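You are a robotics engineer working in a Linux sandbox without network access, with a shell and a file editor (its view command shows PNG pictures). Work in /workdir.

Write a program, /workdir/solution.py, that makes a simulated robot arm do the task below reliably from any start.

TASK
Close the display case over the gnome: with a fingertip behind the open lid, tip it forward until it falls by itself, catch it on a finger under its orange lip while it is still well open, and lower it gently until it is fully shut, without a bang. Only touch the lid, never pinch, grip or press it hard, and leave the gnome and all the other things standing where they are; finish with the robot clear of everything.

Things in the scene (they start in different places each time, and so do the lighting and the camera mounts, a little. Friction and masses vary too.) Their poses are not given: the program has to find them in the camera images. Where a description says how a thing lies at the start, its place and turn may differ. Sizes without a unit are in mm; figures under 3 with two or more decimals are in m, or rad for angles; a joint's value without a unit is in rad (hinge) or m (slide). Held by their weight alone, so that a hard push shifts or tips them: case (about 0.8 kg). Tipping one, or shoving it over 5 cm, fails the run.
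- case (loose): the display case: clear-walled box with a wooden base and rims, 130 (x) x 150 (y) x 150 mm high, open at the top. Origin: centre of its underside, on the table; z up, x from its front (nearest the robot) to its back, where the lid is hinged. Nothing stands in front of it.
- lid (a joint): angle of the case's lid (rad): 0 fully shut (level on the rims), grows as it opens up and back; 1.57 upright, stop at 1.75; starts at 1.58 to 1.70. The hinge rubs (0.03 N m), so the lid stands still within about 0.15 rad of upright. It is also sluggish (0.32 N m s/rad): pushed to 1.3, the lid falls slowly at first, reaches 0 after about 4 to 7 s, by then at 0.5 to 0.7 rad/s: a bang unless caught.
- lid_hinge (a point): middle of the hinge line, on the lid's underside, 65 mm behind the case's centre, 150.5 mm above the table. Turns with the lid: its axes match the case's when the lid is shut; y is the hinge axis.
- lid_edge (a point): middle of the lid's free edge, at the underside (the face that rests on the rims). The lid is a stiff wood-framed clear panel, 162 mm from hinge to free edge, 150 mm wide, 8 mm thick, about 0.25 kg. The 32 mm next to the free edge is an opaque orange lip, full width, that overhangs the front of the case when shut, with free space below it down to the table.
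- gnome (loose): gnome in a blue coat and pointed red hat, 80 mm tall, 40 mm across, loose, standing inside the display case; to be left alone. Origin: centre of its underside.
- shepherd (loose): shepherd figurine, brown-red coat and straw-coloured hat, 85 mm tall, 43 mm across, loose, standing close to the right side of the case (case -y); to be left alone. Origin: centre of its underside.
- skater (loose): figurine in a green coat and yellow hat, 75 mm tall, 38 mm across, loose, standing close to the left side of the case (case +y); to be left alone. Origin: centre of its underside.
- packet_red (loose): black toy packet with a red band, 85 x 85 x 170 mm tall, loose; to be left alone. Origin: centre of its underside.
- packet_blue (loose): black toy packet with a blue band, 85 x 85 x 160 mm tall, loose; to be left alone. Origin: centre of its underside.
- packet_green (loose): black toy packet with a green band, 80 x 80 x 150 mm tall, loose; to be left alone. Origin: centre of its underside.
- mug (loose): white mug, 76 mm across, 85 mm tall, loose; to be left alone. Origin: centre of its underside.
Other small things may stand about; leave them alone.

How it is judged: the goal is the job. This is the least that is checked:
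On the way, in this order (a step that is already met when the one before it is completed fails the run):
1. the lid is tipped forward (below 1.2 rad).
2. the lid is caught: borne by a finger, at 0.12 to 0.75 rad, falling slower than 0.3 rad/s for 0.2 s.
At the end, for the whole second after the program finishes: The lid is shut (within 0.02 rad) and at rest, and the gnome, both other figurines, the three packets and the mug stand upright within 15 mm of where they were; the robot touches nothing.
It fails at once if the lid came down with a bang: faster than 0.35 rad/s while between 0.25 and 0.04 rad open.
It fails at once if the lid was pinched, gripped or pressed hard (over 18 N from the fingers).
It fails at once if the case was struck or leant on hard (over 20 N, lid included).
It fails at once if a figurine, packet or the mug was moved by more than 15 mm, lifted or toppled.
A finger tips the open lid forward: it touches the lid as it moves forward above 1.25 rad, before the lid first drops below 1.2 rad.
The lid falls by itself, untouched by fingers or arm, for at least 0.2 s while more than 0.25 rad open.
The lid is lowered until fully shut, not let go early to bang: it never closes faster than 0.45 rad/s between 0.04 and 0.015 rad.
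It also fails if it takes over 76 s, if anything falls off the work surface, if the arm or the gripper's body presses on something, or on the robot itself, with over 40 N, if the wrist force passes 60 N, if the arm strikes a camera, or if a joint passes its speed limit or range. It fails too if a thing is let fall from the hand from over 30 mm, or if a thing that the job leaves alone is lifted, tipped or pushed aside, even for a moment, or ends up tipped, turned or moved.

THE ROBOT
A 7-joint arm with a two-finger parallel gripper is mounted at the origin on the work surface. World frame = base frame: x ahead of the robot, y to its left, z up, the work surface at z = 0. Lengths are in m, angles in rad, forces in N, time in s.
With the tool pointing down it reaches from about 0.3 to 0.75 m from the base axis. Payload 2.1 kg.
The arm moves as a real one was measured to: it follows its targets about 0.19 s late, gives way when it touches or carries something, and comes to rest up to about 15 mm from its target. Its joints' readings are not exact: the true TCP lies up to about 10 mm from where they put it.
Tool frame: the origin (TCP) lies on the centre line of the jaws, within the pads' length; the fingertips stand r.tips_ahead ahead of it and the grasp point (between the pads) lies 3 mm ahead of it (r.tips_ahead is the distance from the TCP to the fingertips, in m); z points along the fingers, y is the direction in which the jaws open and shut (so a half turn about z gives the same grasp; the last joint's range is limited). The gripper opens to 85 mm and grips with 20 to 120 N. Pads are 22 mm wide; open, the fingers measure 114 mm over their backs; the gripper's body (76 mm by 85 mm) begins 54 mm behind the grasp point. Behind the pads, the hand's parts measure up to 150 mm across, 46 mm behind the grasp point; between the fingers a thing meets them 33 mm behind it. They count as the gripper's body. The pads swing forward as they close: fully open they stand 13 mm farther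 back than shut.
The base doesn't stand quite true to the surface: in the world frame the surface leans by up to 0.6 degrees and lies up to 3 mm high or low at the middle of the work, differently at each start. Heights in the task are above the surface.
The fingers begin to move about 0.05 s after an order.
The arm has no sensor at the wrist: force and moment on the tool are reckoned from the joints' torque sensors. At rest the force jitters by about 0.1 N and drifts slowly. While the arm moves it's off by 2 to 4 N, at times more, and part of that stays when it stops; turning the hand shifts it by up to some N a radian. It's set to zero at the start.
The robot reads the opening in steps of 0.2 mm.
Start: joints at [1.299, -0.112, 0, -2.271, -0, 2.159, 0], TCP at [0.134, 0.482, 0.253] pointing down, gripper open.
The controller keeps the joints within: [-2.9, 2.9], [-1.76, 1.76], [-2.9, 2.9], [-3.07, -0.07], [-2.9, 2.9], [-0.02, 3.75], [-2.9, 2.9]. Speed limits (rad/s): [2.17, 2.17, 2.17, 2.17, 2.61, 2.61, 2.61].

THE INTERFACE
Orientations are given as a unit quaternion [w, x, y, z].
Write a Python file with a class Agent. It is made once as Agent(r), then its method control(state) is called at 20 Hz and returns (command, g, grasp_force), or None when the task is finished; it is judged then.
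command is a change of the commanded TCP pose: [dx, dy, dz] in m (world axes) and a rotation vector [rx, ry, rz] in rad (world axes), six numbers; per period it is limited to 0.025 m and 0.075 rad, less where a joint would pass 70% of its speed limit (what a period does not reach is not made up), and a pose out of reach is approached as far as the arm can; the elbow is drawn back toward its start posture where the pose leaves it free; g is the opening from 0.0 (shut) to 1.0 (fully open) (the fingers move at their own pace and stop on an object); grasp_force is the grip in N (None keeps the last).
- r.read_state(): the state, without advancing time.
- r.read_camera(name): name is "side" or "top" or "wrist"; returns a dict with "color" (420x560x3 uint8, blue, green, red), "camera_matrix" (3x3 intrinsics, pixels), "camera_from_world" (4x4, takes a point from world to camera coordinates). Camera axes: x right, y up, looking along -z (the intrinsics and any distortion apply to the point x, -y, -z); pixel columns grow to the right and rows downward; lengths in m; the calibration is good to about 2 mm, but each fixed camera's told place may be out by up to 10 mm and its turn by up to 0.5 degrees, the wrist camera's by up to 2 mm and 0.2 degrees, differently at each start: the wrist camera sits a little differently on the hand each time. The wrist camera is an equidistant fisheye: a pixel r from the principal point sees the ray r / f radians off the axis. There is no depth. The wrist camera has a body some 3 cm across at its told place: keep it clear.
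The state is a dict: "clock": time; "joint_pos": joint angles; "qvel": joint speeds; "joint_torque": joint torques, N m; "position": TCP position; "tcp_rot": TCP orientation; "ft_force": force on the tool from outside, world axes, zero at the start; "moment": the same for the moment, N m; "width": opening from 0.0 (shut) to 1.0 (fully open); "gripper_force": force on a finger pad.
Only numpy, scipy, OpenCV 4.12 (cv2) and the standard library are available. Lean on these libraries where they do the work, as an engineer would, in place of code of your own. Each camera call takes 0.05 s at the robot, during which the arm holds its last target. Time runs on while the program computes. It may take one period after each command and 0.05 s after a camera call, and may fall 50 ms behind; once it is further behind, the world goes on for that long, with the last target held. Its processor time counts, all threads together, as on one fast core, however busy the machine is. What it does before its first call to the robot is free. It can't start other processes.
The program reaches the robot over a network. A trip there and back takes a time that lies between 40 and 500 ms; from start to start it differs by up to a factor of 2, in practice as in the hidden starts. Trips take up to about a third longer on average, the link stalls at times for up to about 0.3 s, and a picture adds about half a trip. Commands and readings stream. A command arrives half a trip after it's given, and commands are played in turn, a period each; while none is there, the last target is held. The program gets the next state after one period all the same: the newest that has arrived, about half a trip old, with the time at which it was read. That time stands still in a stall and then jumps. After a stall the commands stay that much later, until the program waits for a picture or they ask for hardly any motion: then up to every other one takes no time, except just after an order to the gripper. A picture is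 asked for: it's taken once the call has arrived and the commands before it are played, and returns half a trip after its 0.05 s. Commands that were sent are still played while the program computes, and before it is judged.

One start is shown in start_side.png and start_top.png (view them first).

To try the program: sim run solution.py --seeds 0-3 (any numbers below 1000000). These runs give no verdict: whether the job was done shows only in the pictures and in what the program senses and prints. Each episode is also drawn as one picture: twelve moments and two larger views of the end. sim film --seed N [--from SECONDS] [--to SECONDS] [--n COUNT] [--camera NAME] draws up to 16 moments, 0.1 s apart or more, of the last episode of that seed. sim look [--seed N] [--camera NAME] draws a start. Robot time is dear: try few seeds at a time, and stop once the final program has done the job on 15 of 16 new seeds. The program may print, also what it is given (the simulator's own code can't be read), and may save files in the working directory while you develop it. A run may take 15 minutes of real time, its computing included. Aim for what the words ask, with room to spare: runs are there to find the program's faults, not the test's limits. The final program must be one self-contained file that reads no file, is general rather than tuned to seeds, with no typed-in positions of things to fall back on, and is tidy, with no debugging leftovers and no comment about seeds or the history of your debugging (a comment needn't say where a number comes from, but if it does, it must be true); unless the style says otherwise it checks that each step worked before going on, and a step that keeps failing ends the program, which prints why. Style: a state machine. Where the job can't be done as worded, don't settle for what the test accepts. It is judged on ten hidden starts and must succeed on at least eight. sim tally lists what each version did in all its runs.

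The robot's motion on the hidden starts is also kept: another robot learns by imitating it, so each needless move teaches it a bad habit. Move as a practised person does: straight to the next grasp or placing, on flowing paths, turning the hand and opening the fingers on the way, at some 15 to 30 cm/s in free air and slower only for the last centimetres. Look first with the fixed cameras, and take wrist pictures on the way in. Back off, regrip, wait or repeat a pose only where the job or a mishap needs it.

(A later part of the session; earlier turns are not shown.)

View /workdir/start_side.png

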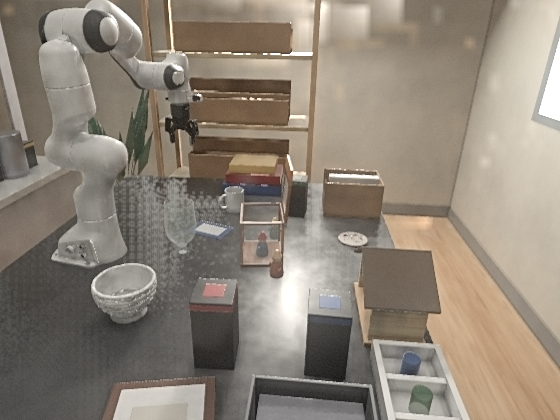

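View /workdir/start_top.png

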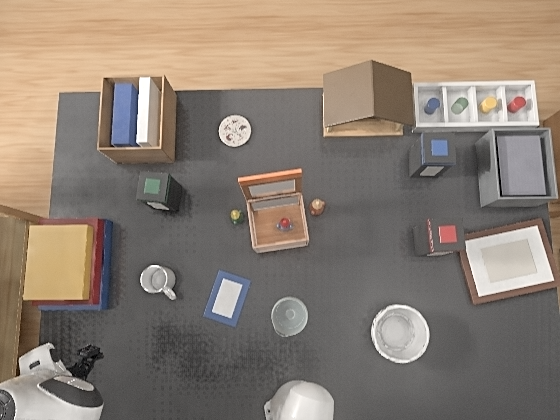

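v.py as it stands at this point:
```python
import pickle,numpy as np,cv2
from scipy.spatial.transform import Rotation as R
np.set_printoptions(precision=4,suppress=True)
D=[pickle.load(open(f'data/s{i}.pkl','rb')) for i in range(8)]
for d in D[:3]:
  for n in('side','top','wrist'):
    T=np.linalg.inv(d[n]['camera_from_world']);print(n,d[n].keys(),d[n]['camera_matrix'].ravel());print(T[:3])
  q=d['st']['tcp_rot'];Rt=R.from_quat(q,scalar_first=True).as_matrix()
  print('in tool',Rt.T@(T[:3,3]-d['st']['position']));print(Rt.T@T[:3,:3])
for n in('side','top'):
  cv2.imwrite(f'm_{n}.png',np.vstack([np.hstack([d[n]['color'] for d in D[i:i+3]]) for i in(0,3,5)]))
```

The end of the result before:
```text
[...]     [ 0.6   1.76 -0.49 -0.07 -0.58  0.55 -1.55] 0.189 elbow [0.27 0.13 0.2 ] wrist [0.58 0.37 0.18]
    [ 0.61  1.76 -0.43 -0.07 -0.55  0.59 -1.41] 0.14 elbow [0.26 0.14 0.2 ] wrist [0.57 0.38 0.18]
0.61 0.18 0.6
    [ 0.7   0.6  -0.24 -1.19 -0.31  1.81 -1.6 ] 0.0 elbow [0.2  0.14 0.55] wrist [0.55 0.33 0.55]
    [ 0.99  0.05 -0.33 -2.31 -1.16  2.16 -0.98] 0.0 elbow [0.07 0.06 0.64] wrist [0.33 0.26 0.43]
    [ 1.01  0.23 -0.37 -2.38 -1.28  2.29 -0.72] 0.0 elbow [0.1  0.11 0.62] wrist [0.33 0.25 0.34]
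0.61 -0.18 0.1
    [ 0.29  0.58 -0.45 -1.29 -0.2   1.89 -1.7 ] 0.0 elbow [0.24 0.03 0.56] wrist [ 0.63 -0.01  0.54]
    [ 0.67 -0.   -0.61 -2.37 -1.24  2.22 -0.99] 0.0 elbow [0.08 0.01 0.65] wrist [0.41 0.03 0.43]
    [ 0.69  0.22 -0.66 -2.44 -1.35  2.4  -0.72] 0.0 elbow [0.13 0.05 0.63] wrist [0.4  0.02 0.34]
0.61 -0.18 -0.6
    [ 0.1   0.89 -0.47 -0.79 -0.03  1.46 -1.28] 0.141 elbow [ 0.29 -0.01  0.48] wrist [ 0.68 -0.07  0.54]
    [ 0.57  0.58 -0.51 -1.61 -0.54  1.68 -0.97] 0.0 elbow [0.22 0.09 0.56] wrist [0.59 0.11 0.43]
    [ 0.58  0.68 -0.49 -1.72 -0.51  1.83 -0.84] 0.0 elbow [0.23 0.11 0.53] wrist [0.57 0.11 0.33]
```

```bash
cd /workdir; cat > vis.py <<'E'
import cv2
import numpy as np
from scipy.ndimage import gaussian_filter1d, map_coordinates
from scipy.optimize import least_squares
from scipy.spatial.transform import Rotation

# The case, in its own frame (m).
HALF_X, HALF_Y, HEIGHT = 0.065, 0.075, 0.150
HINGE = np.array([0.065, 0.0, 0.1505])
LID_LENGTH, LID_THICK, LIP = 0.162, 0.008, 0.032
BAR, BASE, LID_BAR = 0.007, 0.008, 0.018


def lid_to_case(points, angle):
    """Lid coordinates (out from the hinge, along it, above the underside) to the case's."""
    c, s = np.cos(angle), np.sin(angle)
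    return HINGE + np.asarray(points) @ np.array([[-c, 0, s], [0, 1, 0], [s, 0, c]])


def case_to_world(points, pose):
    """pose is the case's (x, y, z, yaw)."""
    c, s = np.cos(pose[3]), np.sin(pose[3])
    return pose[:3] + np.asarray(points) @ np.array([[c, s, 0], [-s, c, 0], [0, 0, 1]])


def box(xs, ys, zs):
    return np.array([(x, y, z) for x in xs for y in ys for z in zs])


BOX_EDGES = np.array([(i, i | b) for i in range(8) for b in (1, 2, 4) if not i & b])
SPAN_X, SPAN_Y = (-HALF_X, HALF_X), (-HALF_Y, HALF_Y)
BARS_X = [(s * HALF_X, s * (HALF_X - BAR)) for s in (-1, 1)]
BARS_Y = [(s * HALF_Y, s * (HALF_Y - BAR)) for s in (-1, 1)]
BODY_BOXES = np.array(
    [box(SPAN_X, SPAN_Y, (0, BASE))]
    + [box(x, y, (0, HEIGHT)) for x in BARS_X for y in BARS_Y]
    + [box(x, SPAN_Y, (HEIGHT - BAR, HEIGHT)) for x in BARS_X]
    + [box(SPAN_X, y, (HEIGHT - BAR, HEIGHT)) for y in BARS_Y])
LID_BOXES = np.array(
    [box(r, SPAN_Y, (0, LID_THICK)) for r in ((0, LID_BAR), (LID_LENGTH - LIP - LID_BAR, LID_LENGTH))]
    + [box((0, LID_LENGTH), (s * HALF_Y, s * (HALF_Y - LID_BAR)), (0, LID_THICK)) for s in (-1, 1)])


def wooden_parts(pose, angle):
    """World corners of the boxes that make up the opaque parts of case and lid."""
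    return case_to_world(np.concatenate([BODY_BOXES, lid_to_case(LID_BOXES, angle)]), pose)


class View:
    """A picture, reduced to how warm (wood, orange) each pixel is, with its camera."""

    def __init__(self, shot, fisheye):
        self.fisheye = fisheye
        self.k = np.asarray(shot["camera_matrix"])
        self.extrinsic = np.diag([1, -1, -1]) @ np.asarray(shot["camera_from_world"])[:3]
        b, g, r = cv2.split(shot["color"].astype(np.float32))
        self.warmth = np.clip((r - b) / (r + g + b + 60), 0, 0.2)

    def project(self, points):
        p = points @ self.extrinsic[:, :3].T + self.extrinsic[:, 3]
        if self.fisheye:
            off_axis = np.linalg.norm(p[..., :2], axis=-1, keepdims=True) + 1e-9
            ray = p[..., :2] / off_axis * np.arctan2(off_axis, p[..., 2:])
        else:
            ray = p[..., :2] / p[..., 2:]
        return ray * self.k.diagonal()[:2] + self.k[:2, 2]

    def warmth_at(self, pixels):
        return sample(self.warmth, pixels)


def sample(image, pixels):
    return map_coordinates(image, [pixels[..., 1], pixels[..., 0]], order=1, mode="nearest")


def outline(view, pose, angle):
    """Points on the outline of the wooden parts in a view.

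    Returns a function giving their pixels for any (pose, angle), and their outward normals.
    """
    corners = view.project(wooden_parts(pose, angle))
    ends = corners[:, BOX_EDGES]
    counts = (np.linalg.norm(ends[:, :, 1] - ends[:, :, 0], axis=-1) / (8 if view.fisheye else 4)).astype(int)
    part, edge = np.unravel_index(np.repeat(np.arange(counts.size), counts.ravel()), counts.shape)
    along = np.concatenate([(np.arange(n) + 0.5) / n for n in counts.ravel() if n])[:, None]

    def pixels(pose, angle, shift=0.0):
        parts = wooden_parts(pose, angle)
        a, b = parts[part, BOX_EDGES[edge, 0]], parts[part, BOX_EDGES[edge, 1]]
        return view.project(a + (b - a) * (along + shift))

    at = pixels(pose, angle)
    normal = (pixels(pose, angle, 0.01) - at)[:, ::-1] * [1, -1]
    normal /= np.linalg.norm(normal, axis=1, keepdims=True)
    left, right = (covered(view, at + s * 0.3 * normal, pose, angle) for s in (-1, 1))
    normal[right] *= -1
    keep = (left != right) & ~covered(view, at + 3 * normal, pose, angle)
    keep &= np.all((at > 5) & (at < np.array(view.warmth.shape[::-1]) - 5), axis=1)
    part, edge, along = part[keep], edge[keep], along[keep]
    return pixels, normal[keep], part >= len(BODY_BOXES)


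def covered(view, pixels, pose, angle):
    """Whether the rays through these pixels meet a wooden part."""
    ray = (pixels - view.k[:2, 2]) / view.k.diagonal()[:2]
    off_axis = np.linalg.norm(ray, axis=1) + 1e-9
    ray = np.c_[ray, off_axis / np.tan(off_axis) if view.fisheye else np.ones(len(ray))]
    ray = ray @ view.extrinsic[:, :3]
    eye = -view.extrinsic[:, 3] @ view.extrinsic[:, :3]
    parts = wooden_parts(pose, angle)
    to_unit_cube = np.linalg.inv(parts[:, [4, 2, 1]] - parts[:, :1])
    start, step = (eye - parts[:, :1]) @ to_unit_cube, ray @ to_unit_cube + 1e-12
    a, b = -start / step, (1 - start) / step
    return np.any(np.minimum(a, b).max(-1) < np.maximum(a, b).min(-1), axis=0)


def contrast(view, pose, angle):
    """How much warmer the picture is inside the outline than outside, point by point."""
    pixels, normal, on_lid = outline(view, pose, angle)
    at = pixels(pose, angle)
    return view.warmth_at(at - 1.5 * normal) - view.warmth_at(at + 2 * normal), on_lid


def fit(view, pose, angle, spread, reaches):
    """Draws the model onto the picture's edges; spread is how far each of the five values is in doubt."""
    prior = np.r_[pose, angle]
    x = prior
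    for reach in reaches:
        pixels, normal, _ = outline(view, x[:4], x[4])
        at = pixels(x[:4], x[4])
        steps = np.arange(-reach, reach + 0.25, 0.5)
        profile = view.warmth_at(at[:, None] + steps[:, None] * normal[:, None])
        drop = -gaussian_filter1d(profile, 2, axis=1, order=1, mode="nearest")
        best = np.argmax(drop * np.exp(-0.5 * (steps / reach) ** 2), axis=1)
        seen = drop[np.arange(len(at)), best] > 0.004
        found = at + steps[best, None] * normal

        def misses(x):
            return np.sum((pixels(x[:4], x[4]) - found) * normal, axis=1)[seen]

        x = least_squares(lambda x: np.r_[misses(x), (x - prior) / spread], x, x_scale=spread,
                          loss="soft_l1", f_scale=reach / 6, max_nfev=6).x
    return x[:4], x[4], np.sum(np.abs(misses(x)) < 1.5) / max(len(at), 1)


def find_case(view):
    """Searches the arm's reach for the open case: its pose, lid angle and the share of outline seen."""
    angle = 1.64
    grid = np.mgrid[0.3:0.8:0.01, -0.45:0.45:0.01, 0:1].reshape(3, -1).T
    floor = box(np.linspace(-0.05, 0.05, 4), np.linspace(-0.06, 0.06, 4), [BASE])
    grid = grid[view.warmth_at(view.project(grid[:, None] + 0.7 * floor)).mean(1) > 0.08]
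    across = np.linspace(-0.068, 0.068, 7)
    lip = lid_to_case(box([0.135, 0.158], across, [0]), angle)
    pane = lid_to_case(box([0.05, 0.08], 0.6 * across, [0]), angle)
    around = np.concatenate([box([-0.085], across, [0]), box([-0.05, 0, 0.05], [-0.1, 0.1], [0.08]),
                             lid_to_case(box([0.08, 0.15], [-0.09, 0.09], [0]), angle),
                             lid_to_case(box([LID_LENGTH], across, [0.025]), angle)])
    poses, scores = [], []
    for yaw in np.arange(-1.0, 1.01, 0.1):
        w = [view.warmth_at(view.project(grid[:, None] + case_to_world(p, np.r_[0, 0, 0, yaw]))).mean(1)
             for p in (floor, lip, pane, around)]
        poses.append(np.c_[grid, np.full(len(grid), yaw)])
        scores.append(w[0] + w[1] - 0.5 * w[2] - 1.5 * w[3])
    pose = np.concatenate(poses)[np.argmax(scores)]
    return fit(view, pose, angle, np.array([0.02, 0.02, 0.0003, 0.2, 0.05]), (6, 4, 3))
E
cat > t1.py <<'E'
import pickle,time,sys
from vis import *
np.set_printoptions(precision=4,suppress=True)
def draw(shot,v,p,a,z=4,crop=True):
    im=cv2.resize(shot['color'],None,fx=z,fy=z,interpolation=cv2.INTER_CUBIC)
    f,n,_=outline(v,p,a);u=(f(p,a)+.5)*z-.5
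    for x in u:cv2.circle(im,tuple(int(round(k)) for k in x),1,(0,255,0),-1)
    if not crop:return im
    c=u.mean(0).astype(int);return im[c[1]-220:c[1]+280,c[0]-200:c[0]+200]
if __name__=='__main__':
  o=[]
  for i in range(8):
    d=pickle.load(open(f'data/s{i}.pkl','rb'));t=time.process_time();v=View(d['top'],False);p,a,q=find_case(v);print(p,a,q,time.process_time()-t, p[3]-np.arctan2(p[1],p[0]))
    o.append(draw(d['top'],v,p,a))
  cv2.imwrite('z.png',np.vstack([np.hstack(o[:4]),np.hstack(o[4:])]))
E
OMP_NUM_THREADS=1 python3 t1.py
```

View /workdir/z.png

```text
[ 0.5343 -0.0274  0.     -0.3407] 1.7003433013630038 0.8957055214723927 0.15968765399999996 -0.28939625952434744
[ 0.6151  0.0341 -0.      0.2337] 1.6492719690241875 0.9212121212121213 0.124185781 0.17832693448673187
[ 0.5862  0.026   0.     -0.0991] 1.703613246771308 0.9746835443037974 0.09110319200000006 -0.1434690545200641
[ 0.5802 -0.032  -0.      0.2453] 1.6615868468564199 0.8950617283950617 0.11273678199999981 0.30034030891096364
[ 0.5467 -0.0674  0.     -0.5126] 1.6969512262920636 0.8674698795180723 0.10552608299999999 -0.38984221682235853
[ 0.512  -0.0379 -0.     -0.2421] 1.730562751367644 0.8843537414965986 0.11133161800000013 -0.16819936920875056
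[ 0.4645  0.0503 -0.      0.1775] 1.736229316228477 0.8980891719745223 0.11717169199999988 0.06955731967618667
[0.568  0.174  0.     0.0076] 1.6615785205351474 0.7677419354838709 0.10497341900000001 -0.2897337320023261
```

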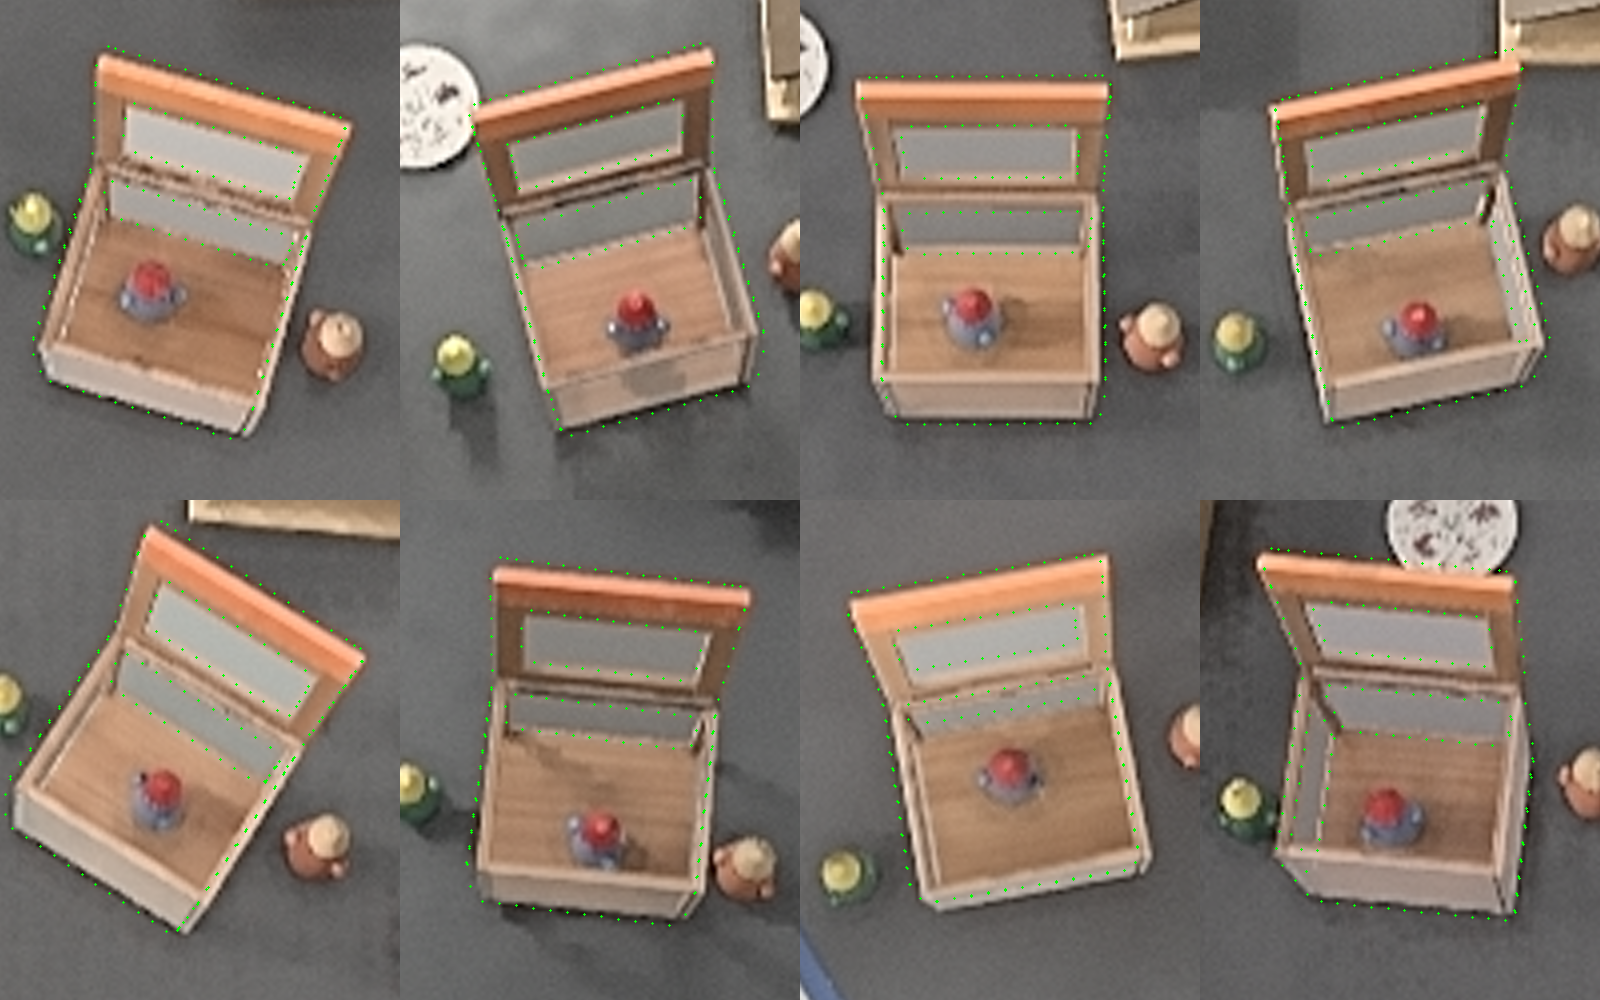

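```bash
cd /workdir; cat vis.py > probe.py; cat >> probe.py <<'E'
import pickle
from scipy.spatial.transform import Slerp
class Agent:
    def __init__(s,r):
        s.r=r;s.g=s.run();s.log=[];s.shots=[]
    def control(s,st):
        s.st=st
        return next(s.g,None)
    def step(s,p,R):
        c=np.r_[p-s.p,(R*s.R.inv()).as_rotvec()];s.p,s.R=p,R
        s.log.append((s.st,p,R.as_quat(scalar_first=True)))
        return c,0.,20.
    def go(s,tip,az,tilt,T,hold=0,lin=False):
        R=Rotation.from_euler('ZY',[s.pose[3]+np.radians(az[0]),np.pi-np.radians(tilt)])
        R=Rotation.from_rotvec(np.radians(az[1])*np.array([np.sin(s.pose[3]),-np.cos(s.pose[3]),0]))*R
        p=case_to_world(tip,s.pose)-R.apply([0,0,.022]);p0=s.p;sl=Slerp([0,1],Rotation.concatenate([s.R,R]))
        for u in np.linspace(0,1,int(T*20)+1)[1:]:
            if not lin:u=u*u*(3-2*u)
            yield s.step(p0+(p-p0)*u,sl(u))
        for _ in range(int(hold*20)):yield s.step(s.p,s.R)
    def shot(s,n='wrist'):
        c=s.r.read_camera(n);s.shots.append((n,c,s.r.read_state(),len(s.log)));return c
    def run(s):
        s.p=s.st['position'].copy();s.R=Rotation.from_quat(s.st['tcp_rot'],scalar_first=True)
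        s.pose,a,q=find_case(View(s.shot('top'),False))
        yield from s.go([.02,.11,.36],(-85,15),25,2.4)
        s.shot()
        yield from s.go([.02,.11,.36],(-85,15),25,1)
        s.shot()
        yield from s.go([.12,.05,.35],(-85,15),25,1,1)
        s.shot()
        yield from s.go([.04,.05,.35],(-85,15),25,2,0,True)
        yield from s.go([-.07,.06,.22],(-80,0),52,1.2,1)
        s.shot()
        yield from s.go([-.11,.06,.125],(-80,0),52,4,1,True)
        s.shot();s.shot('side');s.shot('top')
        pickle.dump((s.log,s.shots,s.pose,a),open('/workdir/data/p_%d.pkl'%(s.pose[0]*1000),'wb'))
E
sim run probe.py --seeds 0-1; ls data pics
cat > plot.py <<'E'
import numpy as np,cv2
def plot(t,series,fn,W=1500,H=230):
    out=[]
    for name,Y in series:
        Y=np.asarray(Y).reshape(len(t),-1);im=np.full((H,W,3),255,np.uint8);lo,hi=Y.min(),Y.max()+1e-9
        X=(t-t[0])/(t[-1]-t[0])*(W-70)+60
        for v in np.linspace(lo,hi,5):
            y=int(H-15-(v-lo)/(hi-lo)*(H-30));cv2.line(im,(60,y),(W,y),(225,)*3);cv2.putText(im,'%.3g'%v,(0,y+4),0,.4,0)
        for s in range(int(t[0])+1,int(t[-1])+1):
            x=int((s-t[0])/(t[-1]-t[0])*(W-70)+60);cv2.line(im,(x,0),(x,H),(225,)*3);cv2.putText(im,str(s),(x,H-2),0,.4,0)
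        for k in range(Y.shape[1]):
            cv2.polylines(im,[np.c_[X,H-15-(Y[:,k]-lo)/(hi-lo)*(H-30)].astype(np.int32)],False,[(0,0,220),(0,160,0),(220,0,0),(160,160,255),(140,220,140),(255,170,170),(0,0,0)][k%7],1,cv2.LINE_AA)
        cv2.putText(im,name,(70,15),0,.5,0);out.append(im)
    cv2.imwrite(fn,np.vstack(out))
E
cat > t2.py <<'E'
from t1 import *
from plot import plot
import glob
o=[]
for fn in sorted(glob.glob('data/p_*')):
    log,shots,pose,a=pickle.load(open(fn,'rb'));print(pose,a)
    t=np.array([l[0]['clock'] for l in log]);P=np.array([l[0]['position'] for l in log]);C=np.array([l[1] for l in log])
    E=(Rotation.from_quat([l[0]['tcp_rot'] for l in log],scalar_first=True)*Rotation.from_quat([l[2] for l in log],scalar_first=True).inv()).as_rotvec()
    plot(t,[('pos',np.c_[P,C]),('err mm (delay 8)',np.clip(P-C[np.maximum(np.arange(len(t))-8,0)],-.02,.02)*1000),('v',np.clip(np.gradient(np.c_[P,C],axis=0)*20,-.08,.08)),('rot',np.clip(E,-.06,.06)),('F',[l[0]['ft_force'] for l in log]),('q',[l[0]['joint_pos'] for l in log])],'plot.png')
    r=[]
    for n,c,st,k in shots:
        print(n,st['clock'],t[k-1],t[min(k,len(t)-1)])
        if n=='wrist':
            t0=time.process_time();v=View(c,True);p,b,q=fit(v,pose,a,np.array([.015,.015,.01,.05,.05]),(24,12,6,4));print('   ',p,b,q,time.process_time()-t0)
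            r.append(cv2.resize(draw(c,v,p,b,2,False),None,fx=.75,fy=.75,interpolation=cv2.INTER_AREA))
    o.append(np.vstack(r[1:]))
cv2.imwrite('z.png',np.hstack(o))
E
OMP_NUM_THREADS=1 python3 t2.py
```

View /workdir/z.png

View /workdir/plot.png

```text
seed 0: ran (18.91 s)
  peaks (forces smoothed over 0.04 s; joint_speed as a share of its limit): {'wrist_N': 1.13, 'joint_speed': 0.22}
seed 1: ran (18.97 s, 0.05 s of it while the program computed)
  peaks (forces smoothed over 0.04 s; joint_speed as a share of its limit): {'wrist_N': 1.15, 'joint_speed': 0.29}
seed 0 drawn, picture: /workdir/pics/film_10_0.png
seed 1 drawn, picture: /workdir/pics/film_10_1.png
2 run
data:
p_534.pkl
p_615.pkl
s0.pkl
s1.pkl
s2.pkl
s3.pkl
s4.pkl
s5.pkl
s6.pkl
s7.pkl

pics:
film_10_0.png
film_10_1.png
look_1.png
look_2.png
look_3.png
look_4.png
look_5.png
[ 0.5344 -0.0274  0.     -0.3418] 1.6995326991941087
top 0.2583 16.3417 0.0
wrist 3.0333 2.6083 2.6583
    [ 0.5346 -0.0373  0.0054 -0.2785] 1.6575297641760203 0.6170212765957447 0.034455503
wrist 4.4083 3.9833 4.025
    [ 0.5347 -0.0396  0.0019 -0.2768] 1.6645388460724257 0.6470588235294118 0.064794876
wrist 6.7833 6.3583 6.4083
    [ 0.5319 -0.0426  0.0077 -0.2699] 1.6416598942147758 0.7467532467532467 0.045656952000000084
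wrist 11.3833 10.9333 10.9833
    [ 0.5336 -0.034  -0.0016 -0.294 ] 1.6726952081257997 0.5964285714285714 0.06282341299999994
wrist 16.7917 16.3417 16.3417
    [ 0.5362 -0.0347 -0.0024 -0.2842] 1.5857064450278688 0.44787644787644787 0.06868706499999999
side 17.15 16.3417 16.3417
top 17.5083 16.3417 16.3417
[ 0.6153  0.0343 -0.      0.2308] 1.6483291607460986
top 0.2667 16.3917 0.0
wrist 3.0833 2.6667 2.7167
    [ 0.6394  0.0198 -0.0057  0.2373] 1.6169101461371442 0.8316326530612245 0.0355632480000001
wrist 4.4667 4.0417 4.0917
    [ 0.6379  0.0193 -0.0037  0.2403] 1.616723535668018 0.807909604519774 0.030740024999999838
wrist 6.8583 6.425 6.475
    [0.6344 0.0151 0.0035 0.2619] 1.6082434317261547 0.8154761904761905 0.03333545200000021
wrist 11.4417 11.0083 11.0583
    [ 0.632   0.0238 -0.0059  0.2357] 1.646203685734925 0.684 0.043695841999999985
wrist 16.8333 16.3917 16.3917
    [ 0.6288  0.0249 -0.0051  0.277 ] 1.5381586584013522 0.5634920634920635 0.05040677199999988
side 17.2 16.3917 16.3917
top 17.5667 16.3917 16.3917
```

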